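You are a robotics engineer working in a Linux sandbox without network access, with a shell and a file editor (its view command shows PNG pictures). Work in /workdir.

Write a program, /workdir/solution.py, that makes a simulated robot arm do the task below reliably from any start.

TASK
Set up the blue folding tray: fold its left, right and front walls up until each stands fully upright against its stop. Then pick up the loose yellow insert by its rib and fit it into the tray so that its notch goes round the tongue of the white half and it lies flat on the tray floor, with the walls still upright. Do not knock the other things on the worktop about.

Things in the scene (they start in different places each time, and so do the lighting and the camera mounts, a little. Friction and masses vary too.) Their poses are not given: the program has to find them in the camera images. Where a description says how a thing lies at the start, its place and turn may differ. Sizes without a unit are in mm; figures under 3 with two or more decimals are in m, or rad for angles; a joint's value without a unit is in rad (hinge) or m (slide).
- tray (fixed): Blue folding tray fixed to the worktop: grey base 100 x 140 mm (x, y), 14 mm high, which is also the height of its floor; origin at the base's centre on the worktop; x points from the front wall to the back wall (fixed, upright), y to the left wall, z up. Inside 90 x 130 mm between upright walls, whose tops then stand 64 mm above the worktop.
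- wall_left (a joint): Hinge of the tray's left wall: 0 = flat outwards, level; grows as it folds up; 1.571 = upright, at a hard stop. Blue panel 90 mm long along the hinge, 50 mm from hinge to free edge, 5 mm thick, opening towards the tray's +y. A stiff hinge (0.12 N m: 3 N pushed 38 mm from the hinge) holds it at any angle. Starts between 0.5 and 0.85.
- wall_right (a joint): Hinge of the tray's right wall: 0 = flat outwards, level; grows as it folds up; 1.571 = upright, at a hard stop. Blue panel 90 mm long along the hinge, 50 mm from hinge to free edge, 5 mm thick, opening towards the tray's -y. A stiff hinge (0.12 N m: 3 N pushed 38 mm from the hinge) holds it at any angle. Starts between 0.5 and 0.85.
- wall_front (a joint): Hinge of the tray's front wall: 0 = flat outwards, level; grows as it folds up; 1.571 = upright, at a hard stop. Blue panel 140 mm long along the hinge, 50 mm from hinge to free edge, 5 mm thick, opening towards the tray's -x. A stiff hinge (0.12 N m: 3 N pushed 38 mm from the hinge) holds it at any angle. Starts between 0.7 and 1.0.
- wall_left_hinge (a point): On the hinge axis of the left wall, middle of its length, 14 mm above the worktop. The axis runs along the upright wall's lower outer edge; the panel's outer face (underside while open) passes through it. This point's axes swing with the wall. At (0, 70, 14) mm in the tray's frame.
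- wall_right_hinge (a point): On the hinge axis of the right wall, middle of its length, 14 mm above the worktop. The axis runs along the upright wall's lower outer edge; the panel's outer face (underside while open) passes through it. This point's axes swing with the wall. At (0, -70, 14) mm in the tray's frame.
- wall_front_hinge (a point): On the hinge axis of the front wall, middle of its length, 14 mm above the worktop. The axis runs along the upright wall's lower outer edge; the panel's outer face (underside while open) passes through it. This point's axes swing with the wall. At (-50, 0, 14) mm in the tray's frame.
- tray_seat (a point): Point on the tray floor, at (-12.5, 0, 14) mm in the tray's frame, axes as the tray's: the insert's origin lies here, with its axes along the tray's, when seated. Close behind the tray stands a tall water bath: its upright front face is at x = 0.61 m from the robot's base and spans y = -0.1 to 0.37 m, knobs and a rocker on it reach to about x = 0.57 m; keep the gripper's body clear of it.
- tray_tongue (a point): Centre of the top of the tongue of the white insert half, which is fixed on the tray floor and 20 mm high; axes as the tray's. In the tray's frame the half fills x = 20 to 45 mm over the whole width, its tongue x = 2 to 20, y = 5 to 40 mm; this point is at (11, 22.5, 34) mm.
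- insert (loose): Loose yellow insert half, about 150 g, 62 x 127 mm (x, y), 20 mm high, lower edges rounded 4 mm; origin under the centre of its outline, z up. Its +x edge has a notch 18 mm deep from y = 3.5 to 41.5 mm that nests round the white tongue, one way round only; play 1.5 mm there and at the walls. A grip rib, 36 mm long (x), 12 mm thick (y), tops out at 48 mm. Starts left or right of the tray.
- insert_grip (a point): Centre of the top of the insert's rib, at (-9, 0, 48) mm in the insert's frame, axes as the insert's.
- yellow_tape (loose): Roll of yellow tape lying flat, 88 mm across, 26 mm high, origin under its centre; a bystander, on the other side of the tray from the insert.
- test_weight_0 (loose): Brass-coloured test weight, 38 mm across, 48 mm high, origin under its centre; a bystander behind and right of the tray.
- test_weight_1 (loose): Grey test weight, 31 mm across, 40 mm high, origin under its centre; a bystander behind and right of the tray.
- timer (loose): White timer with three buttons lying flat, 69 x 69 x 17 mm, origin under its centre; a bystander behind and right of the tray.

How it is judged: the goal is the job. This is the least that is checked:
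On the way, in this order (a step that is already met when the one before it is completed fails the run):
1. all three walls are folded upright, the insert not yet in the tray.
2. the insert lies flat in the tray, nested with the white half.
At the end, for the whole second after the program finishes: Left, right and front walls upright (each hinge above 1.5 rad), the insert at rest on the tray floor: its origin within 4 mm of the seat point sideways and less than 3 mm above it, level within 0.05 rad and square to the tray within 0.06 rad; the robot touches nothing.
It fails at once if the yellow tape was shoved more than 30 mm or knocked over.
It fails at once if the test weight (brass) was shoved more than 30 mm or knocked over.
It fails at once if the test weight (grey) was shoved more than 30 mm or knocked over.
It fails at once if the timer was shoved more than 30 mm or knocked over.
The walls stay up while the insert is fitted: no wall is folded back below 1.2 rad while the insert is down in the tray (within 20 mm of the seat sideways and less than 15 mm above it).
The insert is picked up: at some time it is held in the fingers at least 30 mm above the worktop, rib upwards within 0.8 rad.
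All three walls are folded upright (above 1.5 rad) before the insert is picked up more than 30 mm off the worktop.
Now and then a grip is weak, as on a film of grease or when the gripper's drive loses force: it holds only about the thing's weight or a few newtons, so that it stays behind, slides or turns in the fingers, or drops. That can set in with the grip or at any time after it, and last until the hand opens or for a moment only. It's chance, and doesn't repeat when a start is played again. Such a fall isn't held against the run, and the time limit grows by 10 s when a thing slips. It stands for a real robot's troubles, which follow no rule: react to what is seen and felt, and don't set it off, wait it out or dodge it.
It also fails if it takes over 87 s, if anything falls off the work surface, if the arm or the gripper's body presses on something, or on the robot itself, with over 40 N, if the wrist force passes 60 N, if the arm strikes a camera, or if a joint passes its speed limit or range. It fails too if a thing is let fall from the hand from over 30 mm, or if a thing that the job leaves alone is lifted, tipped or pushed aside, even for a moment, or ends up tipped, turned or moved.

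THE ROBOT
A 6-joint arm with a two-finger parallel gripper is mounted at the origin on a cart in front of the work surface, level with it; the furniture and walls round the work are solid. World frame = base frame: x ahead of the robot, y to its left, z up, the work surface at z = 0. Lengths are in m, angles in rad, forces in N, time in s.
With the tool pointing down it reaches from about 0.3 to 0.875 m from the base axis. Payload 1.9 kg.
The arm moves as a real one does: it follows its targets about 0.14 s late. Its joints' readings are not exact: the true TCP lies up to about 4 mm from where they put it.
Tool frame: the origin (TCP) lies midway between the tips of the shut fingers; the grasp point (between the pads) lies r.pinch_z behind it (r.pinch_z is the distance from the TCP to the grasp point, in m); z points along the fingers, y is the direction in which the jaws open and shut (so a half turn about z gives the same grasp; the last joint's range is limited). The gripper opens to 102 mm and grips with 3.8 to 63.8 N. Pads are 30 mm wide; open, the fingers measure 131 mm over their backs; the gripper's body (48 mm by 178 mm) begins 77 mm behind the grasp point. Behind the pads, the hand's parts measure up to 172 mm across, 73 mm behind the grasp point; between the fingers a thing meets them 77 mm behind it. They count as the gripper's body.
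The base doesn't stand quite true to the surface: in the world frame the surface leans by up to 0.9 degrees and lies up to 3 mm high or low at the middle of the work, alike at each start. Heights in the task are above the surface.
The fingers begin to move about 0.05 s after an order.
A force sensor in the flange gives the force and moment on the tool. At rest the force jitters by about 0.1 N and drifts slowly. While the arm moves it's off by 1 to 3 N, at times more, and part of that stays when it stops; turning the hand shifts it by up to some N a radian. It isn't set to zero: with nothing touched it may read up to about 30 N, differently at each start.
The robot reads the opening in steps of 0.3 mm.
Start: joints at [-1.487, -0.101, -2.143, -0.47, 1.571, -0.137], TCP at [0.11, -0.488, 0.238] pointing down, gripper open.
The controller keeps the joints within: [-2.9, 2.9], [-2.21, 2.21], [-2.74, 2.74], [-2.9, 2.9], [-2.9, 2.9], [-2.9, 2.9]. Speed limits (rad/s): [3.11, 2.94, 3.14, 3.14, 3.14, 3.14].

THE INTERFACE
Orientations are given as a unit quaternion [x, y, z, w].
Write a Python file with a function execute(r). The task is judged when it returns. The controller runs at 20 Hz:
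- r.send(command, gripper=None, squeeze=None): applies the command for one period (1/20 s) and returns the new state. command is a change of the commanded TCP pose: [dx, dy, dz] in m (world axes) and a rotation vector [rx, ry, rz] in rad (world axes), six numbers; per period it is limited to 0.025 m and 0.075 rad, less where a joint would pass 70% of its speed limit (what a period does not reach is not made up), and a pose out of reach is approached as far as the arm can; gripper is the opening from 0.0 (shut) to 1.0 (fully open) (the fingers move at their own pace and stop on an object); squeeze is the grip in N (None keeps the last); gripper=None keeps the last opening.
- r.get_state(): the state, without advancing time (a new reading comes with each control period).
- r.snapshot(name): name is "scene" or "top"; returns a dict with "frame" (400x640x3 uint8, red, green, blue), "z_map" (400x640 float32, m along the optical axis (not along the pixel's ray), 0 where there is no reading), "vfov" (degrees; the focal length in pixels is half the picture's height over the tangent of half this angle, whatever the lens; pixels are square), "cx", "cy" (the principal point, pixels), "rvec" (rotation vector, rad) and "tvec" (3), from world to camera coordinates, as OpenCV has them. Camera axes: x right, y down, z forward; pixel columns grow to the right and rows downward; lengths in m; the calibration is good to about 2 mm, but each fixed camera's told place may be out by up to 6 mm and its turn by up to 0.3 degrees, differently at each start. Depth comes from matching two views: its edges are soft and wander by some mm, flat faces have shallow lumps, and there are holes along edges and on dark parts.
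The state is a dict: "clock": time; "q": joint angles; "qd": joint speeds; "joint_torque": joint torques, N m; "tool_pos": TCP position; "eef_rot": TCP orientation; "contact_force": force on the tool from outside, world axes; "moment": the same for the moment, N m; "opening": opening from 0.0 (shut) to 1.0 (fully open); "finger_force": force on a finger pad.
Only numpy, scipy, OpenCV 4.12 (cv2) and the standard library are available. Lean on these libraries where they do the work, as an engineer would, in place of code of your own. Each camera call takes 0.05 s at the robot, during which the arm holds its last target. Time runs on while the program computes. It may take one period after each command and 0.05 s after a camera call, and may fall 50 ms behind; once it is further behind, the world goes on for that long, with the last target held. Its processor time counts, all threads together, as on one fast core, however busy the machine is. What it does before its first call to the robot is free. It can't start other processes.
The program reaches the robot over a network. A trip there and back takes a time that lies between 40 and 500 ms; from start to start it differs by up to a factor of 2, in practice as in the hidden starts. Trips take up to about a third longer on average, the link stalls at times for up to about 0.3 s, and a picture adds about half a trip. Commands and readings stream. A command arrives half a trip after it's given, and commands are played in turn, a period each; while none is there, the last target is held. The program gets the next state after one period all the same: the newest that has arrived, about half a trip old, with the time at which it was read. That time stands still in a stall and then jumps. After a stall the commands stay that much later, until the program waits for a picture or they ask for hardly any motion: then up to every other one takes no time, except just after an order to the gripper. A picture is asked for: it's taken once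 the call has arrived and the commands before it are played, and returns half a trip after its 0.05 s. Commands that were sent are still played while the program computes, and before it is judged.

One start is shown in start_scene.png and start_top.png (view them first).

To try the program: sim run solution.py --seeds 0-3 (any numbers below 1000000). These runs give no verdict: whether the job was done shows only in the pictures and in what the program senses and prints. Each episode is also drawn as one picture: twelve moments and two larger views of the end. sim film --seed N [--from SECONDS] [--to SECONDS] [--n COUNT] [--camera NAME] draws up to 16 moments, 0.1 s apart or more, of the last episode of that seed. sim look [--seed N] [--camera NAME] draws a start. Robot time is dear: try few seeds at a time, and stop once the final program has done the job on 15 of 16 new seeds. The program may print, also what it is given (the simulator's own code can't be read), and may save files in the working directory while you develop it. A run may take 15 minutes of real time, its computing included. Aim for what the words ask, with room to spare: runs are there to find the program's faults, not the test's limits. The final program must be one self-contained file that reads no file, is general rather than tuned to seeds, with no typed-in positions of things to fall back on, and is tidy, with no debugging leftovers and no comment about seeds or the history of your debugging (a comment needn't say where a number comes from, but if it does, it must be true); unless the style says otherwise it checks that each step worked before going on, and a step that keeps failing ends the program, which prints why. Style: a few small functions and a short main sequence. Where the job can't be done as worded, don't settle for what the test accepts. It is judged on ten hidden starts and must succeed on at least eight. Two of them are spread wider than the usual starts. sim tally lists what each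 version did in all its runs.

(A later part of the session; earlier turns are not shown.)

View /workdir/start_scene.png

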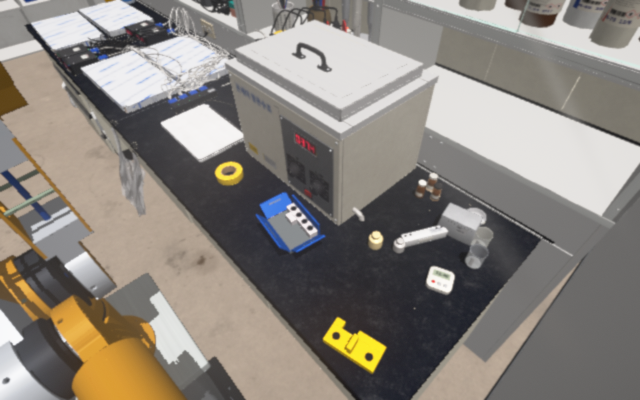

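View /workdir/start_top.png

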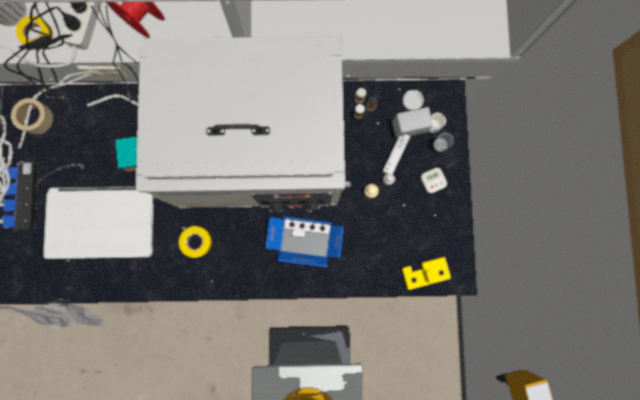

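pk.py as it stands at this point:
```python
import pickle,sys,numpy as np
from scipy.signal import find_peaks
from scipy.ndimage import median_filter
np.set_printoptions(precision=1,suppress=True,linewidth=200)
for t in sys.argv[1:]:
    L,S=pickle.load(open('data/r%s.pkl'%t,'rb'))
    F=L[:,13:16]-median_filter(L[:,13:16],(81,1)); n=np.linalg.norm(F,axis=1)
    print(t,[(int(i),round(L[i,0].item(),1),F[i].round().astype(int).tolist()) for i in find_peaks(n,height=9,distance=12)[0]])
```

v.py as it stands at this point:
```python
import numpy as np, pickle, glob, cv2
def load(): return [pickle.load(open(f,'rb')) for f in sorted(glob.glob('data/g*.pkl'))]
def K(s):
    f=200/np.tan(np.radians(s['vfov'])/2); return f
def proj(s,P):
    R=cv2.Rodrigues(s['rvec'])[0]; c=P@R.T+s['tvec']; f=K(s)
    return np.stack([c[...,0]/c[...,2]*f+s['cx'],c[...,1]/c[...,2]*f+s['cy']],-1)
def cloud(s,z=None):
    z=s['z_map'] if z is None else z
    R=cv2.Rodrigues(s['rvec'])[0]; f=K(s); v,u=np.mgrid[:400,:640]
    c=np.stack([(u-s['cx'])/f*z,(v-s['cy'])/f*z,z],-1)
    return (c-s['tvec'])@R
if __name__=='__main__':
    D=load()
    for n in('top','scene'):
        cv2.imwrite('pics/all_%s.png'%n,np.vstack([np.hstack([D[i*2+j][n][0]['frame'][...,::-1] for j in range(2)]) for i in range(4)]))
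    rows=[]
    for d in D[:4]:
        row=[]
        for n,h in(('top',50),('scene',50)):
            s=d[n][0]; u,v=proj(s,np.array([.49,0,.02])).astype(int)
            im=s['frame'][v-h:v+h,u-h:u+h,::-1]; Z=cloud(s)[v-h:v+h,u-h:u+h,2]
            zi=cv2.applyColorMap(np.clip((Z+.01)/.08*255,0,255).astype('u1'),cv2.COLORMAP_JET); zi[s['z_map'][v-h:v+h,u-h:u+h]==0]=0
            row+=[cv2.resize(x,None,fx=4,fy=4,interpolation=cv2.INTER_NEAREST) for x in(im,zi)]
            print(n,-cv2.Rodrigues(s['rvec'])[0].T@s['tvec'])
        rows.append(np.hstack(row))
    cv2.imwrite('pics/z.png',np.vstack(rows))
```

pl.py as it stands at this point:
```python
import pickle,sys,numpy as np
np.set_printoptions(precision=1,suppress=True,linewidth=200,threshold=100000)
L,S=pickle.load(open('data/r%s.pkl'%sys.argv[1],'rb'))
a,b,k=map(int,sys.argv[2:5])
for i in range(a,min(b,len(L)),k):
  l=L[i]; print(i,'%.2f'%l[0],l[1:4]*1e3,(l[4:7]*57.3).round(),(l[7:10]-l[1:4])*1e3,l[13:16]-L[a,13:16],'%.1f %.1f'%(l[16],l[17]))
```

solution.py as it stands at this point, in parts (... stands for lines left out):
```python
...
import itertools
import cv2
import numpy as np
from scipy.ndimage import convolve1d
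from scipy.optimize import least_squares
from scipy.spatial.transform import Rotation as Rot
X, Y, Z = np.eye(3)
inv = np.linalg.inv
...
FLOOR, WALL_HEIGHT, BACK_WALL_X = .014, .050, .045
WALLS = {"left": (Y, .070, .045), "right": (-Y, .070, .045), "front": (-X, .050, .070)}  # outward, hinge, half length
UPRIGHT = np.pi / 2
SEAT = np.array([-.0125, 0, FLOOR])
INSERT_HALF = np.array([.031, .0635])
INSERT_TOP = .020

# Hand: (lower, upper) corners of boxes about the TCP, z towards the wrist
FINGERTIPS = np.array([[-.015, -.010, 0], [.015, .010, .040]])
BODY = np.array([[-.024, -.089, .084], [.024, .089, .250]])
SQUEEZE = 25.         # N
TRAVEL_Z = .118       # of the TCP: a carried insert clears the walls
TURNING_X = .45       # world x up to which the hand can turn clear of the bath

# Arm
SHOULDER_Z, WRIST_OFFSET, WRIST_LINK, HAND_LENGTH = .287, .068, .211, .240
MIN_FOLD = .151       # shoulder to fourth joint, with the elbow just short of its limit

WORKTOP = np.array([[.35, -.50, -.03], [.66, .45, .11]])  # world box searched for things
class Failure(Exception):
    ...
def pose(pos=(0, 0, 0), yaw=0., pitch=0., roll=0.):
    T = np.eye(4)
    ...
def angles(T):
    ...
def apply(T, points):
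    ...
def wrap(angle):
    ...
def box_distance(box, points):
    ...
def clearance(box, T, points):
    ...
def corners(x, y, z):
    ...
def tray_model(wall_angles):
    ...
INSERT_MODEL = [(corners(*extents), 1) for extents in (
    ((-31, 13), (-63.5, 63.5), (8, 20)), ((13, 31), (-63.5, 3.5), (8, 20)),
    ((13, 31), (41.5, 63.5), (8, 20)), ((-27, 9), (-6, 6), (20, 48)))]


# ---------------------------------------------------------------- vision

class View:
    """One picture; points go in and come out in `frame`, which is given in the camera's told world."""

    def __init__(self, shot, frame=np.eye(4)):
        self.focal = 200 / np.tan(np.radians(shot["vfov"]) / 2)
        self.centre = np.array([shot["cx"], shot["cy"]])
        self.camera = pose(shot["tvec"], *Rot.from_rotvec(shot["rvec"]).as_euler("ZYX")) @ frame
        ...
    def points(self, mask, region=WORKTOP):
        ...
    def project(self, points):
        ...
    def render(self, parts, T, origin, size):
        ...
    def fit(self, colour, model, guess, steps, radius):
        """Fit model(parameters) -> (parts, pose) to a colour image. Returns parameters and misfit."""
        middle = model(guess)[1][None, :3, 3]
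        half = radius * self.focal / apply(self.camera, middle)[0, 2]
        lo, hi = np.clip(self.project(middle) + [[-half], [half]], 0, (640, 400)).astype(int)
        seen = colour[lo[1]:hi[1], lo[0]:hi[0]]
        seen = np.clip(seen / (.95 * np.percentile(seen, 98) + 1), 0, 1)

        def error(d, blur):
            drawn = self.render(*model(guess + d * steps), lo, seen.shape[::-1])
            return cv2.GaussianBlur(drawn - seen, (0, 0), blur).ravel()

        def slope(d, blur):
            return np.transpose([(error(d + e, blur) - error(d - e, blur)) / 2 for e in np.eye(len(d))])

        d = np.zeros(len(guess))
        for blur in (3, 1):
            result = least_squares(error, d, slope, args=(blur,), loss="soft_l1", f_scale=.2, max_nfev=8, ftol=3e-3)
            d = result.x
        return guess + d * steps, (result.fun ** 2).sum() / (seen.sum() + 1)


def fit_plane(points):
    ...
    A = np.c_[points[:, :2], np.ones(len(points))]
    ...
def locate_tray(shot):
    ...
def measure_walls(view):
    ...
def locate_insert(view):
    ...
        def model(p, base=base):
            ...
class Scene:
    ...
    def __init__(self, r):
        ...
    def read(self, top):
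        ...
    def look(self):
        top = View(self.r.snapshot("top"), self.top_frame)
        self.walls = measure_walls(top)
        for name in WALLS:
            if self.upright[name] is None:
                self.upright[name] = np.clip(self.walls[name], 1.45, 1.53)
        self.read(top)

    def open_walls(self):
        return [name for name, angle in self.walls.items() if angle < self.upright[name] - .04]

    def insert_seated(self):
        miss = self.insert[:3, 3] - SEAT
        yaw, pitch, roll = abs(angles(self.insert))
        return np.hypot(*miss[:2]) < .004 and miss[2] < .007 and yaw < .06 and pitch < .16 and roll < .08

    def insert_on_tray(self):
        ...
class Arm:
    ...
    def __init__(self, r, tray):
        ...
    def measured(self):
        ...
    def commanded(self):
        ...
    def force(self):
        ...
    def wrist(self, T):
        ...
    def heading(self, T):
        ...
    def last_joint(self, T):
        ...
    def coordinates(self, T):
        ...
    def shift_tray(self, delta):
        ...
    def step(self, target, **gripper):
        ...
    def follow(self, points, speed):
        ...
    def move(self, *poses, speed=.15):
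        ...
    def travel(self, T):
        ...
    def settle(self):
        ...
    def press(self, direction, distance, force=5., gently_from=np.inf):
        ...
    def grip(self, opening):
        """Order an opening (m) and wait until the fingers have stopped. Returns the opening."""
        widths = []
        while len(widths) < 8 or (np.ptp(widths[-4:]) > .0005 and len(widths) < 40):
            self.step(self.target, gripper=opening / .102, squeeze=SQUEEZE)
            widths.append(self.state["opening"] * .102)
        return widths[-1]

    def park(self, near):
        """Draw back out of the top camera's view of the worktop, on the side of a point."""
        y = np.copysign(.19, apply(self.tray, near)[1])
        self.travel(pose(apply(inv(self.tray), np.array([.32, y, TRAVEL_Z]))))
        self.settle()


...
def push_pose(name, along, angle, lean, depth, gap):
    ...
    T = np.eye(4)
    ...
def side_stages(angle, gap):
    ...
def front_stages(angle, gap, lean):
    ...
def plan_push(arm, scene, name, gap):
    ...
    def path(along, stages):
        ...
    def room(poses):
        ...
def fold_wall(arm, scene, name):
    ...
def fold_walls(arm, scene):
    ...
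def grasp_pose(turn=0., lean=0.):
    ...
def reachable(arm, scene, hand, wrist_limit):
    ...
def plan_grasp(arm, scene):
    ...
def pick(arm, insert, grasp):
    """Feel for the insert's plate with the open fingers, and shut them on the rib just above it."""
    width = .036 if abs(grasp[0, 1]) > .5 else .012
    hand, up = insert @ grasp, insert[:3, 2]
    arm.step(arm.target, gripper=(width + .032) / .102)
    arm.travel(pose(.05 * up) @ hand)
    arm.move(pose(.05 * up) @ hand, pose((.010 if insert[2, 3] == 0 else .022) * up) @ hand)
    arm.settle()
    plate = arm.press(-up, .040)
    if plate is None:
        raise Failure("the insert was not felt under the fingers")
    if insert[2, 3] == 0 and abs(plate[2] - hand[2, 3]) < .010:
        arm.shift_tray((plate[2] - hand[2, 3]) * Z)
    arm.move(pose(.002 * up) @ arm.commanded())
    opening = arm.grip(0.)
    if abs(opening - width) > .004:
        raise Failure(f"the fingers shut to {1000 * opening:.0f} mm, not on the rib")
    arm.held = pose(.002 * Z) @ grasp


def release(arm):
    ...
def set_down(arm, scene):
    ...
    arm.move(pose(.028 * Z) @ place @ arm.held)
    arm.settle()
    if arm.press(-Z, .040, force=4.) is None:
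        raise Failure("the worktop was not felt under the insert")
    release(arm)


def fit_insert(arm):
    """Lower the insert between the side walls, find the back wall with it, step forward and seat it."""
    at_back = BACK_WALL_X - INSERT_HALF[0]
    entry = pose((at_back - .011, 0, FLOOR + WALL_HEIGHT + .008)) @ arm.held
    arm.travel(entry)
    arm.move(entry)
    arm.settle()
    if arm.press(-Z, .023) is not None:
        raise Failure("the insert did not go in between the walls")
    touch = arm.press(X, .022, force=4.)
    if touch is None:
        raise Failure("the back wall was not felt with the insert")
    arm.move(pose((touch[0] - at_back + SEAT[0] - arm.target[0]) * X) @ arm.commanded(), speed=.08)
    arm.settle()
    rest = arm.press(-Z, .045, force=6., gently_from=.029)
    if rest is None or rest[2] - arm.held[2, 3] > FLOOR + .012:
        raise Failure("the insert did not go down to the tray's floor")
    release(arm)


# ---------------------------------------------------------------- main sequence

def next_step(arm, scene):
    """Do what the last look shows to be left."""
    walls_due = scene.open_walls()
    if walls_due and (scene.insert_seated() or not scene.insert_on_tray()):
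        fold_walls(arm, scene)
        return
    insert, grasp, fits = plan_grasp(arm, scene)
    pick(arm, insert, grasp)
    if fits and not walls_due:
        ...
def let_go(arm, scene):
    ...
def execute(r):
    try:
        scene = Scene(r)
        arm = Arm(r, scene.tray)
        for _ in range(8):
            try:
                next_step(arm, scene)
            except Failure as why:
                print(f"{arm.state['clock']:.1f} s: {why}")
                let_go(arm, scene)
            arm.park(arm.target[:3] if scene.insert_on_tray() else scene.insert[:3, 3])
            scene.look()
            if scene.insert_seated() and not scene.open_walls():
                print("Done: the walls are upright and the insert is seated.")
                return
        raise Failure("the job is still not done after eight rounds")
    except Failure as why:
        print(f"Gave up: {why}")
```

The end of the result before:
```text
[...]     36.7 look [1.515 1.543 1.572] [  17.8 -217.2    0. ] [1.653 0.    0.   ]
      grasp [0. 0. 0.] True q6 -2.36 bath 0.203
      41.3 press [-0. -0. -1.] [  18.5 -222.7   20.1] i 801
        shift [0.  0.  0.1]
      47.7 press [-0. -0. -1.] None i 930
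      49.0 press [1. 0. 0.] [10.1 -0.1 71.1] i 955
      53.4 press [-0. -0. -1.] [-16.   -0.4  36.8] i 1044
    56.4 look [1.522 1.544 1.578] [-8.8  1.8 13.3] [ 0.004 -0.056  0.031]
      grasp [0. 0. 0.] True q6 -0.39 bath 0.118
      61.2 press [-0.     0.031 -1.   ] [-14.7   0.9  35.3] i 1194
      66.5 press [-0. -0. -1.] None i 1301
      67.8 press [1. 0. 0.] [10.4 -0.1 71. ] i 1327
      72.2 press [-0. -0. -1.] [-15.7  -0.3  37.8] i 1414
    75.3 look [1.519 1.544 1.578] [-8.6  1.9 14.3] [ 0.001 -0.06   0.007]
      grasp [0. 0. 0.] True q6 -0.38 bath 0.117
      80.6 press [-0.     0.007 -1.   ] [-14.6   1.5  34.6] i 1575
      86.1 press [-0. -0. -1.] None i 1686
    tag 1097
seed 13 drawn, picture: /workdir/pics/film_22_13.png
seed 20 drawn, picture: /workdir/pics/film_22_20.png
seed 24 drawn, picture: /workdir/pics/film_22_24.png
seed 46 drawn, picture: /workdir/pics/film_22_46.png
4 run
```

```bash
cd /workdir; cat > sh.py <<'E'
from solution import *
import pickle,sys
rows=[]
for t in sys.argv[1:]:
    L,S=pickle.load(open('data/r%s.pkl'%t,'rb'))
    T=locate_tray(S[0])[0]; row=[]
    for s in (S[0],S[2],S[-1]):
        v=View(s,T); u=v.project(np.zeros((1,3)))[0].astype(int)
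        c=lambda im:cv2.resize(im[u[1]-30:u[1]+30,u[0]-40:u[0]+40],None,fx=4,fy=4,interpolation=0)
        row.append(c(s['frame'][...,::-1]))
    for m in(v.blue,v.yellow): row.append(c(cv2.cvtColor(np.uint8(np.clip(m*1.4,0,255)),cv2.COLOR_GRAY2BGR)))
    rows.append(np.hstack(row))
cv2.imwrite('pics/s.png',np.vstack(rows))
E
python3 sh.py 1097 945067 931394 964662 946157; python3 pk.py 1097 945067 931394 946157
```

View /workdir/pics/s.png

View /workdir/pics/film_22_24.png

```text
1097 [(128, 7.1, [8, -16, -12]), (255, 13.4, [-15, 1, 14]), (355, 18.4, [-6, 11, 8]), (493, 25.6, [-3, 2, 14]), (635, 32.7, [-2, 3, 14]), (802, 41.4, [-3, 3, 16]), (956, 49.1, [-9, -1, 1]), (1044, 53.5, [-3, 2, 14]), (1195, 61.3, [-14, 7, 31]), (1328, 67.9, [-10, -1, 2]), (1415, 72.3, [-3, 1, 15]), (1577, 80.7, [-9, 6, 24]), (1599, 81.8, [5, -8, -6])]
945067 [(128, 7.2, [-4, -13, 6]), (251, 13.3, [-14, -3, 13]), (353, 18.4, [5, 15, -13]), (504, 26.2, [-2, 2, 12]), (689, 35.5, [-11, 0, 2]), (793, 40.7, [-4, -1, 14])]
931394 [(147, 8.1, [3, -12, -2]), (270, 14.2, [-23, -1, 26]), (371, 19.3, [1, 12, -2]), (491, 25.6, [-6, -2, 18]), (634, 32.7, [-5, -2, 16]), (783, 40.5, [-6, -2, 19]), (950, 48.8, [-11, 0, 2]), (1060, 54.3, [-5, 0, 15])]
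946157 [(130, 7.2, [-1, -9, 0]), (245, 13.0, [-24, -2, 26]), (340, 17.6, [5, 14, -7]), (511, 26.6, [-3, -2, 10]), (644, 33.2, [-2, -1, 11]), (839, 43.3, [-4, -2, 15]), (1016, 52.1, [-9, -1, 2]), (1120, 57.3, [-2, 0, 10])]
```

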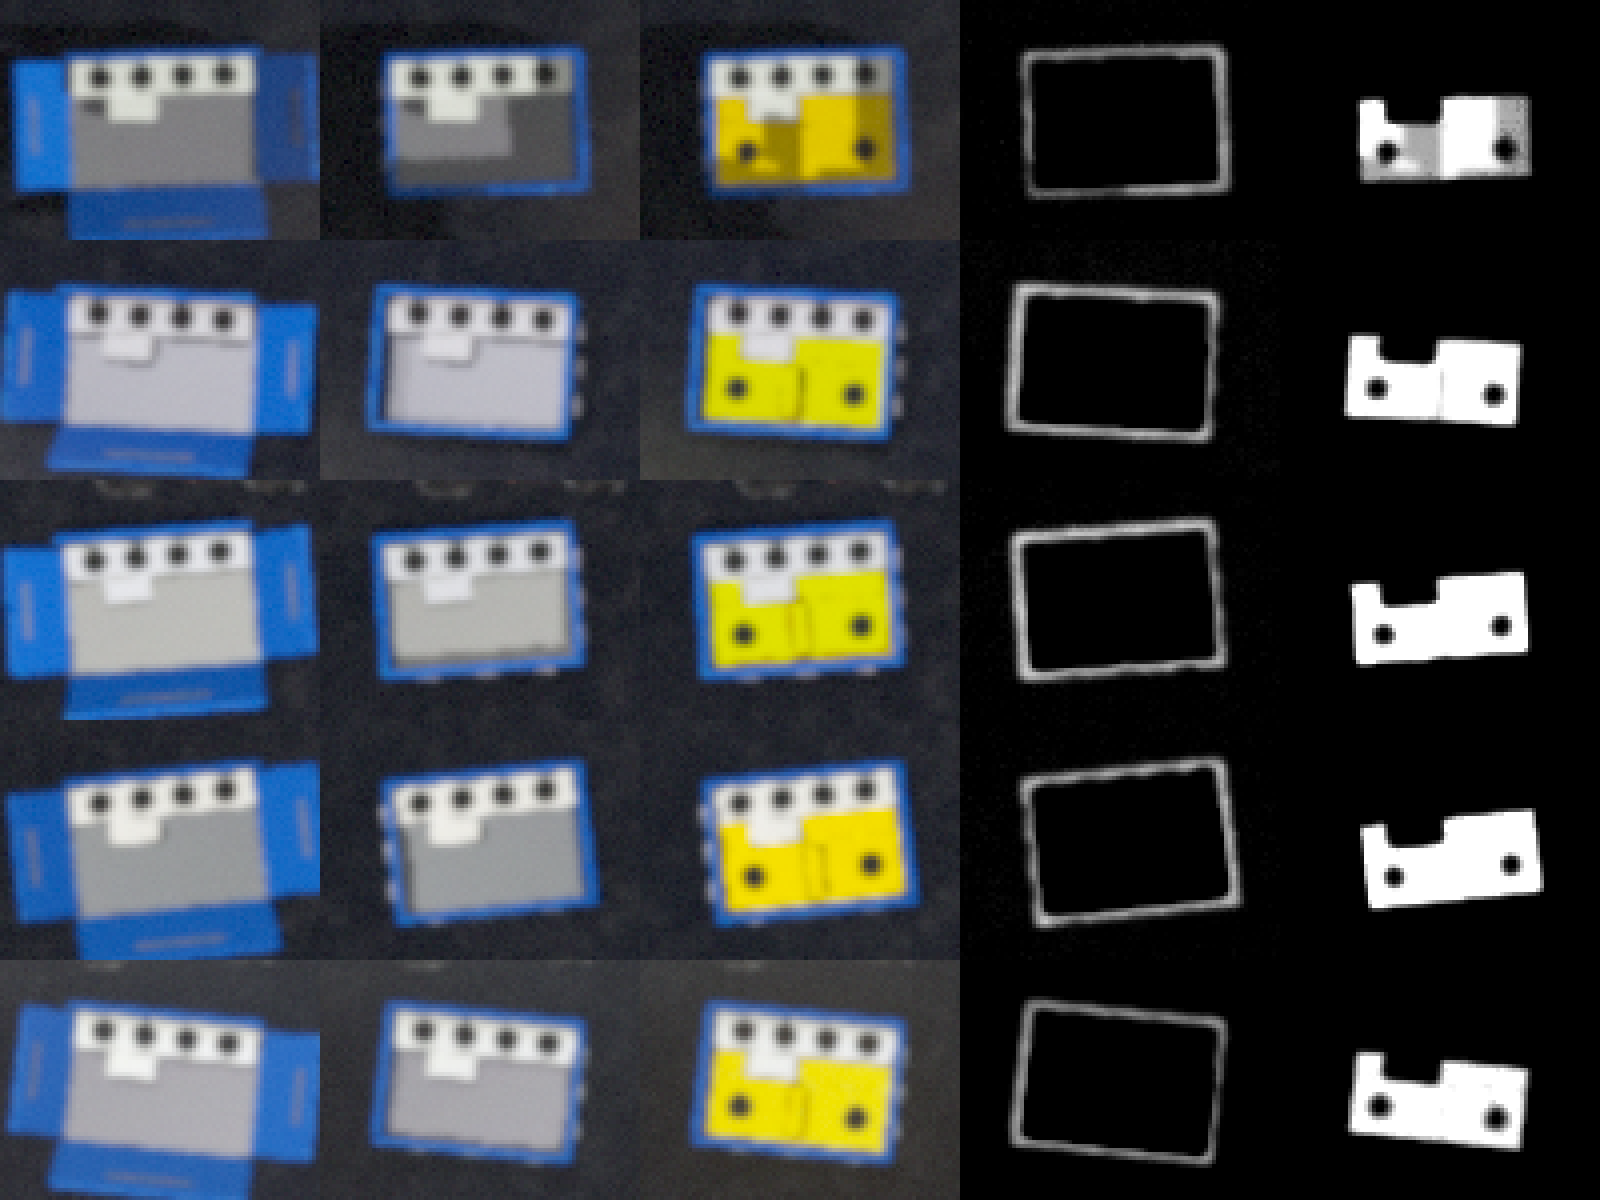

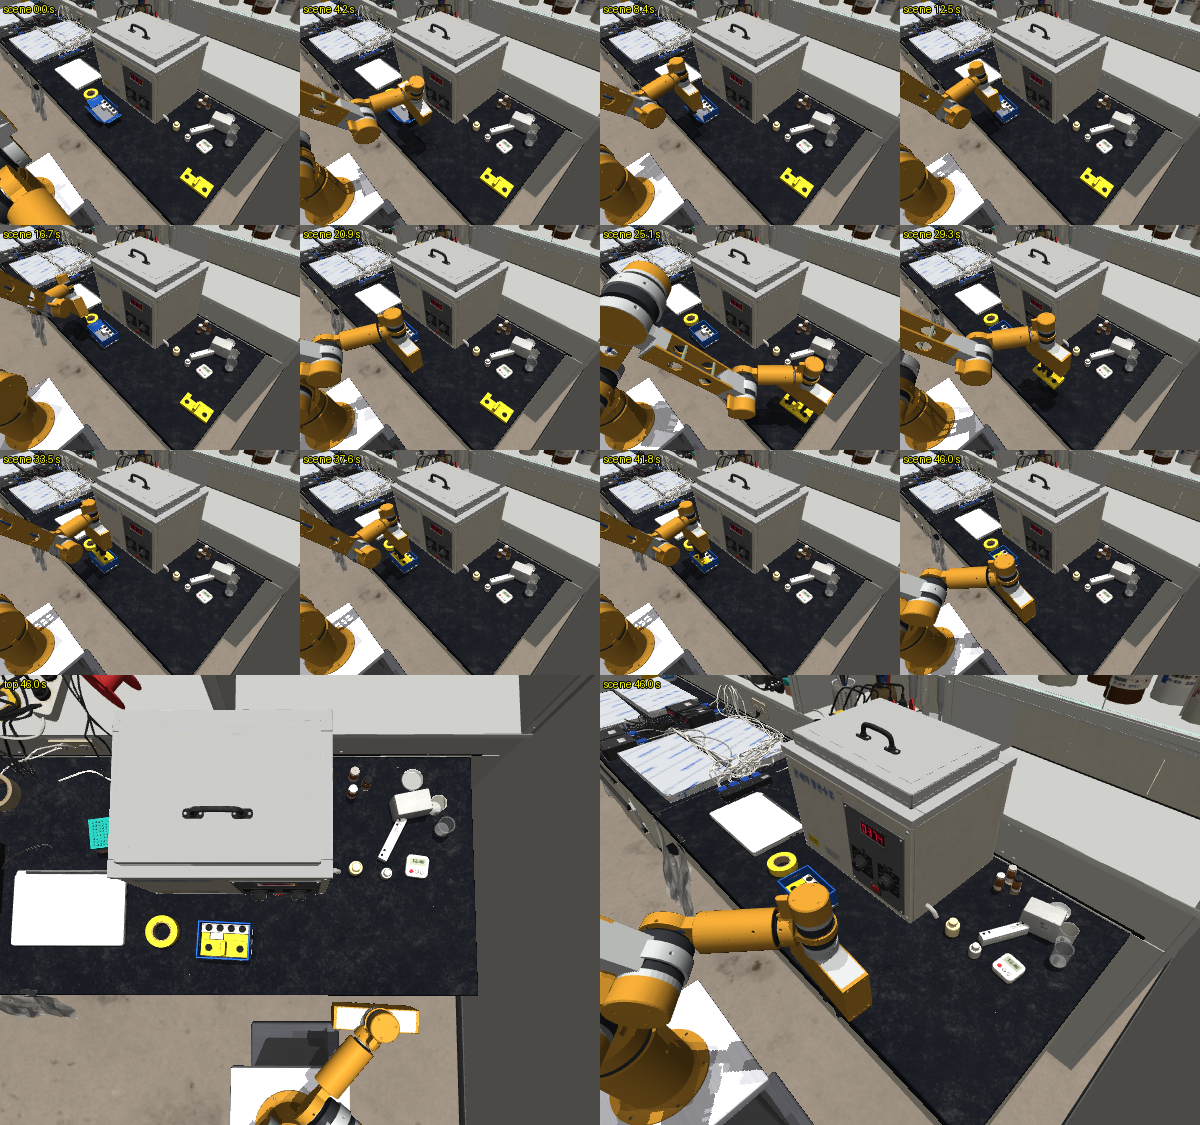

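```bash
cd /workdir; python3 - <<'E'
exec(open('ed.py').read())
rep("""        seen = colour[lo[1]:hi[1], lo[0]:hi[0]]
        seen = np.clip(seen / (.95 * np.percentile(seen, 98) + 1), 0, 1)
""","""        seen = colour[lo[1]:hi[1], lo[0]:hi[0]]
        seen = even_out(seen / (np.percentile(seen, 98) + 1))
""")
rep("drawn = self.render(*model(guess + d * steps), lo, seen.shape[::-1])","drawn = even_out(self.render(*model(guess + d * steps), lo, seen.shape[::-1]))")
rep("class View:",'''def even_out(image):
    """Scale each part of a colour image by its surroundings, so that shadows don't shift outlines."""
    return image / np.maximum(cv2.dilate(image, np.ones((5, 5), np.uint8)), .4)


class View:''')
rep("np.hypot(*miss[:2]) < .004 and miss[2] < .007 and yaw < .06 and pitch < .16","np.hypot(*miss[:2]) < .006 and miss[2] < .007 and yaw < .06 and pitch < .18")
rep("self.upright[name] - .04","self.upright[name] - .05")
rep("np.clip(self.walls[name], 1.45, 1.53)","np.clip(self.walls[name], 1.46, 1.54)")
save()
E
cat > t5.py <<'E'
from solution import *
import solution,pickle,glob,time
np.set_printoptions(precision=3,suppress=True,linewidth=190)
M=[];f=View.fit
def g(*a):
    r=f(*a);M.append(r[1]);return r
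View.fit=g
for t in sorted(glob.glob('data/r*.pkl')):
    L,S=pickle.load(open(t,'rb'))
    if len(S)<4: continue
    it=iter([S[0],S[1],S[2],S[-1]])
    class R: snapshot=lambda s,n:next(it)
    M.clear(); s=Scene(R()); m=np.array(M[:2]+sorted(M[2:])[:3]); a,b=locate_tray(S[0]),locate_tray(S[1])
    print(t,a[1],b[1],'dyaw %.4f'%(angles(a[0])-angles(b[0]))[0],m); s.look(); w=np.array(list(s.walls.values())); M.clear(); s.look()
    print('      ',w,np.array(list(s.walls.values())),(s.insert[:3,3]-SEAT)*1e3,angles(s.insert),np.array(sorted(M[2:])[:3]))
E
OMP_NUM_THREADS=1 python3 t5.py
```

```text
data/r1097.pkl [0.735 0.62  0.769] [0.666 0.688 0.812] dyaw 0.0080 [0.035 0.035 0.06  0.158 0.871]
       [1.562 1.537 1.548] [1.548 1.539 1.551] [ 1.49  -0.296  0.318] [-0.005 -0.06   0.007] [0.128 0.248 0.871]
data/r931394.pkl [0.635 0.635 0.883] [0.662 0.728 0.94 ] dyaw 0.0087 [0.048 0.053 0.026 0.119 1.014]
       [1.539 1.535 1.548] [1.535 1.532 1.533] [ 0.695 -0.129  2.735] [-0.004  0.007 -0.04 ] [0.087 0.209 1.021]
data/r945067.pkl [0.693 0.569 0.974] [0.452 0.601 0.977] dyaw 0.0064 [0.036 0.046 0.036 0.137 1.102]
       [1.553 1.533 1.541] [1.555 1.497 1.547] [ 0.881  2.789 -0.712] [-0.002 -0.036  0.001] [0.096 0.218 1.086]
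data/r946157.pkl [0.866 0.514 0.889] [0.729 0.53  0.882] dyaw 0.0034 [0.024 0.031 0.039 0.137 1.048]
       [1.564 1.554 1.557] [1.576 1.543 1.567] [-0.235  0.611 -0.304] [-0.011  0.029 -0.02 ] [0.122 0.248 1.046]
data/r946987.pkl [0.749 0.67  0.937] [0.692 0.733 0.971] dyaw 0.0061 [0.042 0.039 0.028 0.12  0.975]
       [1.535 1.528 1.533] [1.532 1.528 1.535] [1.251 0.439 0.35 ] [-0.004 -0.033  0.02 ] [0.049 0.181 0.973]
data/r964662.pkl [0.598 0.471 0.817] [0.581 0.59  0.857] dyaw 0.0044 [0.037 0.032 0.029 0.116 0.97 ]
       [1.577 1.529 1.538] [1.55  1.533 1.54 ] [-0.772 -1.705  0.196] [0.007 0.075 0.017] [0.063 0.189 0.986]
data/r970458.pkl [0.609 0.595 0.749] [0.605 0.671 0.78 ] dyaw 0.0029 [0.04  0.037 0.036 0.122 0.891]
       [1.528 1.539 1.542] [1.524 1.541 1.542] [ 0.927 -1.491  1.942] [ 0.002 -0.026  0.031] [0.08 0.2  0.96]
```

```bash
cd /workdir; cat > t6.py <<'E'
import solution as so
from solution import *
from v import load
import pickle,glob
np.set_printoptions(precision=3,suppress=True,linewidth=190)
P=[(d['top'][0],d['scene'][0]) for d in load()]+[pickle.load(open('data/r%s.pkl'%t,'rb'))[1][:2] for t in('1097','931394','945067','946157')]
for k,fl in[(1,.95),(5,.4),(7,.4),(9,.4),(9,.6),(7,.7)]:
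    so.even_out=lambda im:im/np.maximum(cv2.dilate(im,np.ones((k,k),np.uint8)),fl)
    A=[[locate_tray(s) for s in p] for p in P]
    dy=np.array([(angles(a[0])-angles(b[0]))[0] for a,b in A]); da=np.array([a[1]-b[1] for a,b in A])
    print(k,fl,dy*1e3,'%.4f %.4f'%(dy.mean(),dy.std()),da.mean(0),da.std(0))
    print('    top',np.array([angles(a[0])[0] for a,b in A])*1e3)
E
OMP_NUM_THREADS=1 python3 t6.py
```

```text
1 0.95 [ 3.218  4.111  7.91   2.544  1.243 -3.42  -0.075  4.425 -5.736  9.567  7.194  4.796] 0.0030 0.0043 [ 0.053 -0.006 -0.004] [0.08  0.173 0.032]
    top [ 117.883  128.937  125.612  107.487  -83.823   37.683  -59.248 -150.05    -2.755   63.581  -45.541 -118.1  ]
5 0.4 [ 3.052  3.866  5.91   4.096 -1.265 -3.742 -1.383  5.867  7.959  8.681  6.419  3.418] 0.0036 0.0037 [ 0.064 -0.057 -0.027] [0.069 0.03  0.019]
    top [ 116.577  128.482  125.923  108.308  -84.482   37.12   -59.936 -150.244   13.583   64.373  -44.143 -119.572]
7 0.4 [ 3.089  4.114  6.318  4.163 -1.473 -3.246 -1.325  5.764  8.661  7.726  7.024  3.405] 0.0037 0.0037 [ 0.073 -0.052 -0.024] [0.073 0.03  0.017]
    top [ 116.494  128.744  125.923  108.241  -84.739   37.359  -59.667 -150.322   13.522   63.778  -44.229 -120.331]
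9 0.4 [ 3.184  4.003  7.308  4.008 -0.293 -2.368 -2.998  5.26   9.943  7.212  7.495  3.687] 0.0039 0.0039 [ 0.069 -0.05  -0.023] [0.079 0.029 0.017]
    top [ 116.32   128.521  126.311  107.983  -84.47    37.24   -59.86  -149.907   14.485   64.236  -44.034 -119.384]
9 0.6 [ 3.116  3.966  7.837  3.804 -1.255 -2.158 -2.143  5.608 10.149  6.102  7.491  3.798] 0.0039 0.0038 [ 0.07  -0.051 -0.024] [0.082 0.031 0.018]
    top [ 116.148  128.32   126.829  107.815  -84.694   37.039  -59.648 -149.831   14.081   63.961  -44.27  -119.583]
7 0.7 [ 3.57   3.501  6.424  3.991 -1.087 -3.831 -1.757  6.085  7.239  8.35   6.793  3.792] 0.0036 0.0037 [ 0.075 -0.049 -0.022] [0.07  0.029 0.018]
    top [ 116.668  128.422  126.205  107.852  -84.191   36.755  -59.843 -150.029   11.523   63.801  -44.41  -119.724]
```

```bash
cd /workdir; cat > inj.py <<'E'

_done=[]
_st2=Arm.step
def _inj(self,t,**k):
    if not _done and self.held is not None and (COND):
        _done.append(1); print('  INJECT at',self.target[:3])
        _st2(self,t,gripper=.25); _done.append(6); return
    if len(_done)==2 and _done[1]>0:
        _done[1]-=1
        if _done[1]==0: k=dict(gripper=0.)
    _st2(self,t,**k)
Arm.step=_inj
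E
cat solution.py hook.py inj.py | sed 's/COND/t[2]<.073 and t[0]>.003 and abs(t[1])<.01/' > devb.py; cat solution.py hook.py inj.py | sed 's/COND/abs(t[1])<.05/' > deva.py; sim run devb.py --seeds 2; sim run deva.py --seeds 3
```

```text
seed 2: ran (69.48 s, 0.64 s of it while the program computed)
  peaks (forces smoothed over 0.04 s; joint_speed as a share of its limit): {'wrist_N': 26.17, 'joint_speed': 0.37}
  printed:
    0.6 look [0.607 0.646 0.77 ] [ 18. 444.   0.] [-0.132  0.     0.   ]
      6.2 press [0. 1. 0.] [-20.3 -85.3  50.4] i 113
        shift [-0.  -5.3 -0. ]
      11.9 press [1. 0. 0.] [-66.7  -0.3  50.3] i 226
        shift [-1.7 -0.  -0. ]
      16.8 press [-0. -1. -0.] [-19.9  79.9  50.3] i 325
        shift [-0. -0. -0.]
    19.5 look [1.528 1.539 1.542] [ 18. 444.   0.] [-0.133  0.     0.   ]
      grasp [0. 0. 0.] True q6 0.58 bath 0.161
      23.4 press [-0.  0. -1.] [ 13.4 444.8  18.5] i 452
        shift [-0.  -0.  -1.5]
      30.1 press [-0. -0. -1.] None i 586
      INJECT at [0.003 0.    0.071]
    31.3 s: the insert slipped out of the fingers
    35.1 look [1.523 1.54  1.535] [-3.3  0.5 32.6] [ 0.025 -0.352  0.083]
      grasp [0. 0. 0.] False q6 -0.54 bath 0.122
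      40.1 press [-0.002  0.083 -0.997] [-14.6  -1.9  54.1] i 780
      46.4 press [-0. -0. -1.] [ 13.9 211.6  29.6] i 906
    49.5 look [1.527 1.54  1.535] [ 16.5 211.9   0. ] [0.022 0.    0.   ]
      grasp [0. 0. 0.] True q6 -0.03 bath 0.106
      53.1 press [-0. -0. -1.] [ 11.7 211.6  20.8] i 1033
        shift [0.  0.  0.8]
      58.9 press [-0. -0. -1.] None i 1150
      59.9 press [1. 0. 0.] [ 6.9 -0.2 71.1] i 1170
      64.5 press [-0. -0. -1.] [-19.4  -0.3  37.2] i 1261
    68.1 look [1.524 1.537 1.536] [-12.6  -1.6  14.8] [0.004 0.001 0.004]
    Done: the walls are upright and the insert is seated.
    tag 970458
seed 2 drawn, picture: /workdir/pics/film_23_2.png
1 run
seed 3: ran (50.97 s, 0.68 s of it while the program computed)
  peaks (forces smoothed over 0.04 s; joint_speed as a share of its limit): {'wrist_N': 34.14, 'joint_speed': 0.4}
  printed:
    0.7 look [0.804 0.753 0.766] [ 16.3 403.1   0. ] [0.291 0.    0.   ]
      7.0 press [0. 1. 0.] [-20.1 -80.2  50.4] i 125
        shift [-0.  -0.2 -0. ]
      13.1 press [1. 0. 0.] [-65.7  -0.3  50.3] i 248
        shift [-0.7 -0.  -0. ]
      17.9 press [-0. -1. -0.] [-19.9  79.9  50.3] i 343
        shift [-0. -0. -0.]
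    20.9 look [1.534 1.531 1.533] [ 16.3 403.1   0. ] [0.291 0.    0.   ]
      grasp [0. 0. 0.] True q6 0.01 bath 0.074
      24.4 press [-0. -0. -1.] [ 11.9 401.7  25.3] i 466
        shift [0.  0.  5.3]
    25.8 s: the insert slipped out of the fingers
    29.1 look [1.535 1.532 1.534] [ 16.9 406.    0. ] [0.289 0.    0.   ]
      grasp [0. 0. 0.] True q6 0.02 bath 0.074
      33.2 press [-0. -0. -1.] [ 12.4 404.5  20. ] i 635
        shift [-0. -0. -0.]
    34.6 s: the insert slipped out of the fingers
    38.1 look [1.534 1.532 1.533] [ 17.4 408.9   0. ] [0.289 0.    0.   ]
      grasp [0. 0. 0.] True q6 0.02 bath 0.074
      42.1 press [-0. -0. -1.] [ 13.  407.5  20. ] i 807
        shift [0. 0. 0.]
      INJECT at [-0.063  0.054  0.117]
    45.8 s: the insert slipped out of the fingers
    Gave up: the insert is not to be seen with its rib up
    tag 979164
seed 3 drawn, picture: /workdir/pics/film_24_3.png
1 run
```

```bash
cd /workdir; python3 pl.py 979164 478 500 1; python3 pl.py 979164 645 668 1
```

View /workdir/pics/film_24_3.png

```text
478 25.02 [ 11.5 401.6  22. ] [17.  0.  0.] [ 0.2 -0.   0.5] [0. 0. 0.] 23.3 0.0
479 25.07 [ 11.5 401.6  22. ] [17.  0.  0.] [ 0.2 -0.1  0.4] [-0.2 -0.6  2.1] 12.0 15.7
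480 25.12 [ 11.5 401.6  22. ] [17.  0.  0.] [ 0.2 -0.1  0.4] [-0.  -0.2  0.5] 12.0 25.0
481 25.18 [ 11.5 401.6  22. ] [17.  0.  0.] [ 0.2 -0.1  0.4] [ 0.2 -0.3  1. ] 12.0 25.0
482 25.23 [ 11.5 401.6  22. ] [17.  0.  0.] [ 0.2 -0.1  0.4] [ 0.2 -0.4  0.7] 12.0 25.0
483 25.27 [ 11.5 401.6  22.4] [17.  0.  0.] [ 0.2 -0.2  0.1] [0.2 0.  1.1] 12.0 14.1
484 25.33 [ 11.5 401.6  24. ] [17.  0.  0.] [ 0.1 -0.2 -1.6] [-0.  -0.   0.8] 12.0 4.2
485 25.38 [ 11.5 401.6  27.7] [17.  0.  0.] [-0.  -0.2 -5.5] [0.  0.4 0.3] 12.0 3.7
486 25.43 [ 11.5 401.6  34. ] [17.  0.  0.] [ -0.1  -0.2 -11.8] [-0.2  0.4  0.4] 12.0 3.7
487 25.48 [ 11.5 401.6  42.4] [17.  0.  0.] [ -0.2  -0.3 -20.2] [ 0.3 -0.2  0.1] 12.0 3.6
488 25.52 [ 11.5 401.6  52. ] [17.  0.  0.] [ -0.4  -0.3 -29.6] [ 0.1 -0.2 -0.6] 12.0 3.6
489 25.57 [ 11.5 401.6  62. ] [17.  0.  0.] [ -0.8  -0.4 -38.9] [ 0.1  0.3 -1. ] 12.0 3.6
490 25.63 [ 11.5 401.6  72. ] [17.  0.  0.] [ -1.5  -0.7 -45.5] [ 0.3 -1.3 -1.1] 12.0 3.6
491 25.68 [ 11.5 401.6  82. ] [17.  0.  0.] [ -1.8  -0.7 -50.3] [-0.3 -2.  -0.9] 12.0 3.6
492 25.73 [ 11.5 401.6  91.9] [17.  0.  0.] [ -1.6  -0.6 -52.5] [-0.5 -0.3 -1.2] 12.0 3.6
493 25.77 [ 11.5 401.6 101. ] [17.  0.  0.] [ -1.5  -0.6 -54. ] [-0.2 -0.6 -0.4] 11.7 2.9
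494 25.82 [ 11.5 401.6 108.5] [17.  0.  0.] [ -1.3  -0.5 -51.6] [ 0.2 -1.1  0. ] 4.0 0.0
495 25.88 [ 11.5 401.6 108.5] [17.  0.  0.] [ -1.   -0.4 -39.4] [-0.7 -0.4  0.8] 1.3 0.0
496 25.93 [ 11.5 401.6 108.5] [17.  0.  0.] [ -0.6  -0.2 -28.9] [ 0.4 -1.  -0.4] 0.3 0.0
497 25.98 [ 11.5 401.6 108.5] [17.  0.  0.] [ -0.4  -0.2 -20.5] [-0.1 -1.  -1.2] 0.3 0.0
498 26.01 [ 11.5 401.6 108.5] [17.  0.  0.] [ -0.2  -0.1 -13.9] [-0.2  0.3 -0.9] 0.3 0.0
499 26.07 [ 11.5 401.6 108.5] [17.  0.  0.] [ 0.9  0.3 -2.7] [-1.  -0.1  0.6] 8.7 0.0
645 33.73 [ 12.1 404.6  22. ] [17.  0.  0.] [0.3 0.1 0.2] [0. 0. 0.] 43.0 0.0
646 33.77 [ 12.1 404.6  22. ] [17.  0.  0.] [0.3 0.  0.4] [-0.2  0.  -0.1] 34.0 0.0
647 33.83 [ 12.1 404.6  22. ] [17.  0.  0.] [0.2 0.  0.5] [ 0.1 -0.1 -0. ] 21.0 0.0
648 33.88 [ 12.1 404.6  22. ] [17.  0.  0.] [ 0.1 -0.   0.4] [-0.8  1.2  0.4] 12.0 25.0
649 33.92 [ 12.1 404.6  22. ] [17.  0.  0.] [ 0.2 -0.1  0.4] [-0.2  0.1  0.8] 12.0 25.0
650 33.95 [ 12.1 404.6  22. ] [17.  0.  0.] [ 0.2 -0.1  0.4] [ 0.1 -0.1  0.5] 12.0 25.0
651 34.00 [ 12.1 404.6  22. ] [17.  0.  0.] [ 0.2 -0.1  0.4] [-0.1 -0.1  0.8] 12.0 25.0
652 34.08 [ 12.1 404.6  22.4] [17.  0.  0.] [ 0.1 -0.1  0. ] [0.3 0.1 0.7] 12.0 7.7
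653 34.12 [ 12.1 404.6  24. ] [17.  0.  0.] [ 0.1 -0.1 -1.6] [0.2 0.2 0.8] 12.0 5.9
654 34.16 [ 12.1 404.6  27.7] [17.  0.  0.] [ 0.  -0.1 -5.4] [0.3 0.3 0.5] 12.0 5.7
655 34.22 [ 12.1 404.6  34. ] [17.  0.  0.] [ -0.1  -0.1 -11.7] [0.4 0.5 0.4] 12.0 5.6
656 34.27 [ 12.1 404.6  42.4] [17.  0.  0.] [ -0.2  -0.2 -20.1] [ 0.9 -0.1 -0.1] 12.0 5.6
657 34.33 [ 12.1 404.6  52. ] [17.  0.  0.] [ -0.5  -0.3 -29.5] [ 0.8  0.1 -0.8] 12.0 5.6
658 34.36 [ 12.1 404.6  62. ] [17.  0.  0.] [ -0.9  -0.4 -38.9] [ 0.5  0.3 -0.5] 12.0 5.6
659 34.42 [ 12.1 404.6  72. ] [17.  0.  0.] [ -1.5  -0.6 -46.2] [-0.1  0.4 -1.8] 12.0 5.6
660 34.45 [ 12.1 404.6  82. ] [17.  0.  0.] [ -1.8  -0.6 -53.3] [ 0.  -0.8 -1.1] 12.0 5.6
661 34.52 [ 12.1 404.6  91.9] [17.  0.  0.] [ -1.7  -0.6 -53.9] [ 0.7 -0.  -0.3] 12.0 5.6
662 34.58 [ 12.1 404.6 101. ] [17.  0.  0.] [ -1.6  -0.5 -52.5] [-0.3  0.1 -0.7] 9.7 0.0
663 34.62 [ 12.1 404.6 108.5] [17.  0.  0.] [ -1.4  -0.4 -49.9] [ 0.1 -0.6  0. ] 3.3 0.0
664 34.67 [ 12.1 404.6 108.5] [17.  0.  0.] [ -1.   -0.2 -39.4] [-0.4 -0.3 -0.3] 1.3 0.0
665 34.73 [ 12.1 404.6 108.5] [17.  0.  0.] [ -0.7  -0.1 -28.9] [ 0.4 -0.9 -0.1] 0.3 0.0
666 34.77 [ 12.1 404.6 108.5] [17.  0.  0.] [ -0.4   0.1 -18.8] [ 0.1 -0.5  0.1] 0.3 0.0
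667 34.82 [ 12.1 404.6 108.5] [17.  0.  0.] [ -0.1   0.2 -10.9] [ 0.1 -0.2  1.2] 1.0 0.0
```

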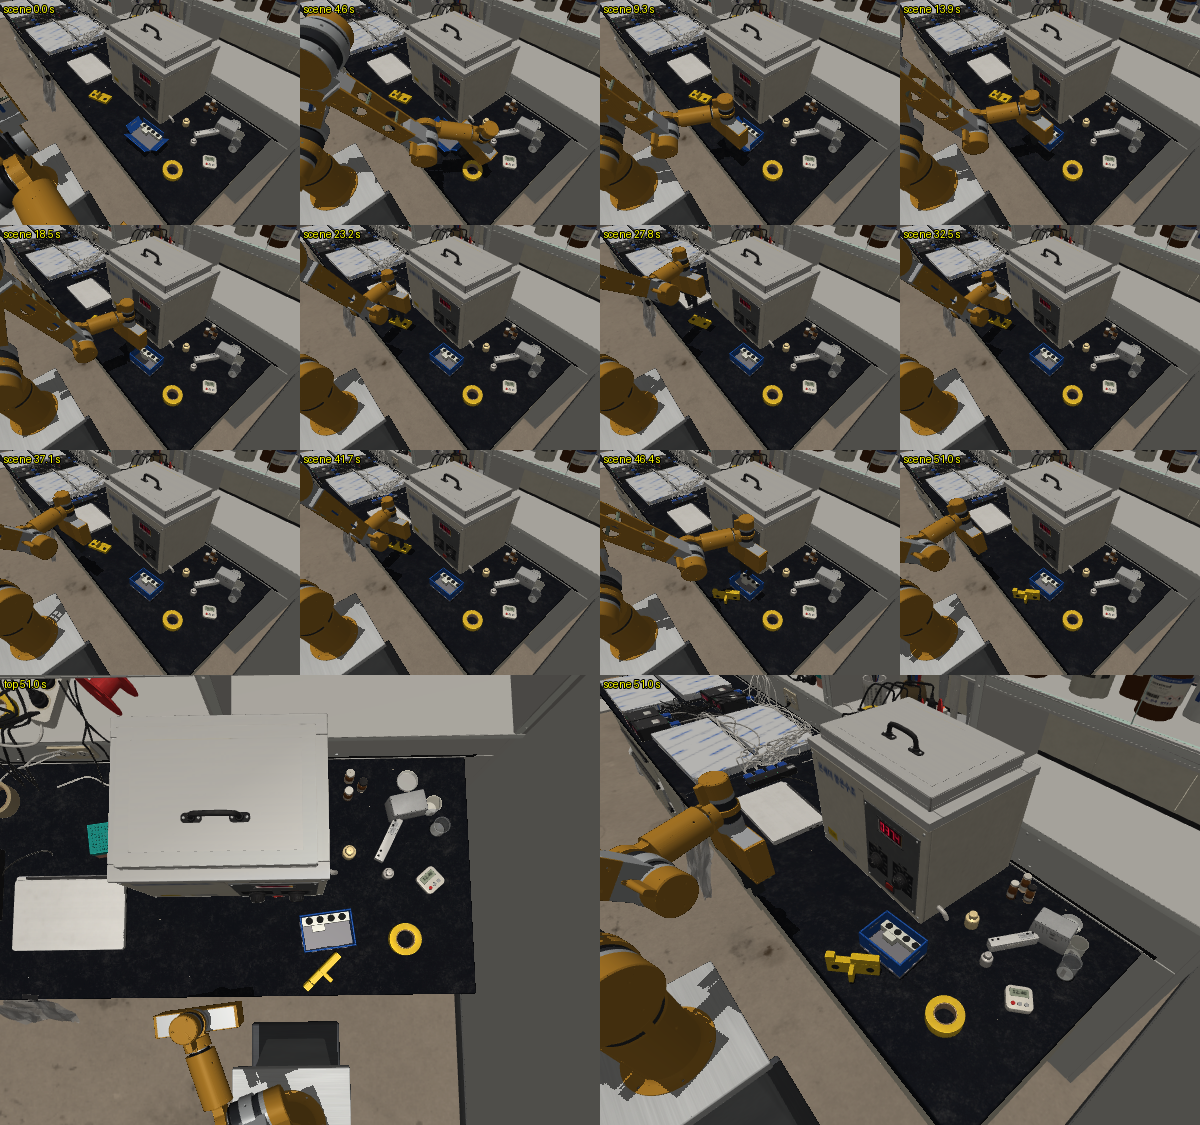

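```bash
cd /workdir; python3 - <<'E'
exec(open('ed.py').read())
rep("TRAVEL_Z = .118 ","TRAVEL_Z = .114 ")
rep("""    arm.held = pose(.002 * Z) @ grasp
""","""    arm.move(pose(.010 * Z) @ arm.commanded())
    arm.check_grip()
    arm.held = pose(.002 * Z) @ grasp
""")
rep("""    def park(self""","""    def check_grip(self):
        if self.state["finger_force"] < SQUEEZE / 2:
            raise Failure("the grip has gone weak")

    def park(self""")
block("def fit_insert(arm):","\n\n# -------",'''def fit_insert(arm):
    """Lower the insert between the side walls, find the back wall with it, step forward and seat it."""
    at_back = BACK_WALL_X - INSERT_HALF[0]
    entry = pose((at_back - .011, 0, FLOOR + WALL_HEIGHT + .008)) @ arm.held
    over = pose((TRAVEL_Z - entry[2, 3]) * Z) @ entry
    # It crosses a side wall end first: that way it stays rib up if it drops.
    arm.travel(pose(np.copysign(.15, arm.target[1]) * arm.tray[1, :3]) @ over)
    arm.check_grip()
    arm.move(over, entry, speed=.2)
    arm.settle()
    if arm.press(-Z, .023) is not None:
        raise Failure("the insert did not go in between the walls")
    touch = arm.press(X, .020, force=4.)
    if touch is None:
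        print("The back wall is pushing the insert along in the fingers.")
        touch = arm.target[:3]
    arm.move(pose((touch[0] - at_back + SEAT[0] - arm.target[0]) * X) @ arm.commanded(), speed=.08)
    arm.settle()
    rest = arm.press(-Z, .040, force=6., gently_from=.029)
    height = arm.target[2] - arm.held[2, 3] - FLOOR
    if height > .025:
        raise Failure("the insert is stuck between the walls")
    release(arm)
    if rest is None or height > .012:
        raise Failure("the insert was not felt to land on the tray's floor")
''')
rep("range(8):","range(10):"); rep("eight rounds","ten rounds")
save()
E
cat solution.py hook.py inj.py | sed 's/COND/abs(t[1])<.075/' > deva.py; sim run deva.py --seeds 4,5
```

```text
seed 4: ran (73.06 s, 0.73 s of it while the program computed)
  peaks (forces smoothed over 0.04 s; joint_speed as a share of its limit): {'wrist_N': 37.88, 'joint_speed': 0.4}
  printed:
    0.7 look [0.729 0.603 0.814] [  38.5 -327.7    0. ] [-0.923  0.     0.   ]
      7.0 press [0. 1. 0.] [-20.2 -84.7  50.3] i 125
        shift [-0.  -4.7 -0. ]
      14.1 press [1. 0. 0.] [-60.4  -0.2  50.2] i 268
        shift [4.6 0.  0. ]
      18.9 press [-0. -1. -0.] [-20.   80.   50.2] i 364
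        shift [0. 0. 0.]
    22.1 look [1.54  1.526 1.532] [  38.5 -327.7    0. ] [-0.923  0.     0.   ]
      grasp [0. 0. 0.] True q6 0.26 bath 0.154
      26.5 press [-0.  0. -1.] [  36.4 -324.6   23. ] i 508
        shift [0. 0. 3.]
      INJECT at [-0.005 -0.08   0.114]
    31.3 s: the insert slipped out of the fingers
    34.9 look [1.54  1.595 1.532] [ -11.4 -111.5   34.6] [0.114 0.177 0.576]
      grasp [0. 0. 0.] False q6 -0.68 bath 0.079
      40.0 press [-0.049  0.432 -0.9  ] [ -11.6 -124.5   54.9] i 771
      46.5 press [-0. -0. -1.] [ -78.2 -192.    29.1] i 902
    49.8 look [1.541 1.525 1.532] [ -73.2 -192.2    0. ] [0.106 0.    0.   ]
      grasp [0. 0. 0.] True q6 -0.70 bath 0.147
      53.7 press [-0. -0. -1.] [ -77.4 -193.4   19.9] i 1039
        shift [-0.  -0.  -0.1]
      60.8 press [-0. -0. -1.] None i 1181
      62.2 press [1. 0. 0.] [ 8.1 -0.2 71. ] i 1208
      67.8 press [-0. -0. -1.] [-18.1  -0.3  36.3] i 1321
    71.7 look [1.539 1.523 1.528] [-11.7  -0.7  14.5] [ 0.002 -0.027 -0.026]
    Done: the walls are upright and the insert is seated.
    tag 959840
seed 5: ran (83.53 s, 0.76 s of it while the program computed)
  peaks (forces smoothed over 0.04 s; joint_speed as a share of its limit): {'wrist_N': 34.76, 'joint_speed': 0.48}
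  printed:
    0.8 look [0.75  0.646 0.917] [-93.5 282.5   0. ] [-2.319  0.     0.   ]
      7.2 press [0. 1. 0.] [-20.2 -82.5  50.2] i 128
        shift [-0.  -2.5 -0. ]
      13.1 press [1. 0. 0.] [-64.4  -0.2  50.2] i 246
        shift [0.6 0.  0. ]
      17.8 press [-0. -1. -0.] [-20.4  80.1  50.1] i 340
        shift [0. 0. 0.]
    20.4 look [1.541 1.551 1.549] [-93.5 282.5   0. ] [-2.319  0.     0.   ]
      grasp [3.142 0.    0.   ] False q6 -0.20 bath 0.086
      24.2 press [-0.  0. -1.] [-90.1 285.9  20.8] i 463
        shift [0.  0.  0.8]
      30.9 press [-0. -0. -1.] [-85.7 297.5  22.5] i 595
    34.6 look [1.543 1.551 1.548] [-85.6 294.5   0. ] [-1.828  0.     0.   ]
      grasp [0. 0. 0.] True q6 2.47 bath 0.060
      39.4 press [-0.  0. -1.] [-83.7 299.6  20. ] i 759
        shift [-0. -0. -0.]
      INJECT at [-0.009  0.08   0.114]
    44.4 s: the insert slipped out of the fingers
    47.7 look [1.693 1.548 1.545] [-11.  112.7  30.5] [-0.032  0.048 -0.619]
      grasp [0. 0. 0.] False q6 0.50 bath 0.053
      51.7 press [-0.014 -0.435 -0.9  ] [-14.5 127.4  53.4] i 1000
      58.4 press [-0. -0. -1.] [-58.2 195.5  25.9] i 1133
    61.7 look [1.542 1.55  1.547] [-52.1 195.2   0. ] [-0.035  0.     0.   ]
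      grasp [0. 0. 0.] True q6 0.49 bath 0.099
      65.4 press [-0.  0. -1.] [-56.8 195.4  19.9] i 1268
        shift [-0.  -0.  -0.1]
      72.3 press [-0. -0. -1.] None i 1405
      73.5 press [1. 0. 0.] [ 7.7 -0.2 70.9] i 1429
      78.9 press [-0. -0. -1.] [-18.3  -0.1  36.2] i 1538
    82.2 look [1.551 1.54  1.544] [-11.5   1.1  15.8] [-0.007 -0.025 -0.002]
    Done: the walls are upright and the insert is seated.
    tag 976715
seed 4 drawn, picture: /workdir/pics/film_26_4.png
seed 5 drawn, picture: /workdir/pics/film_26_5.png
2 run
```

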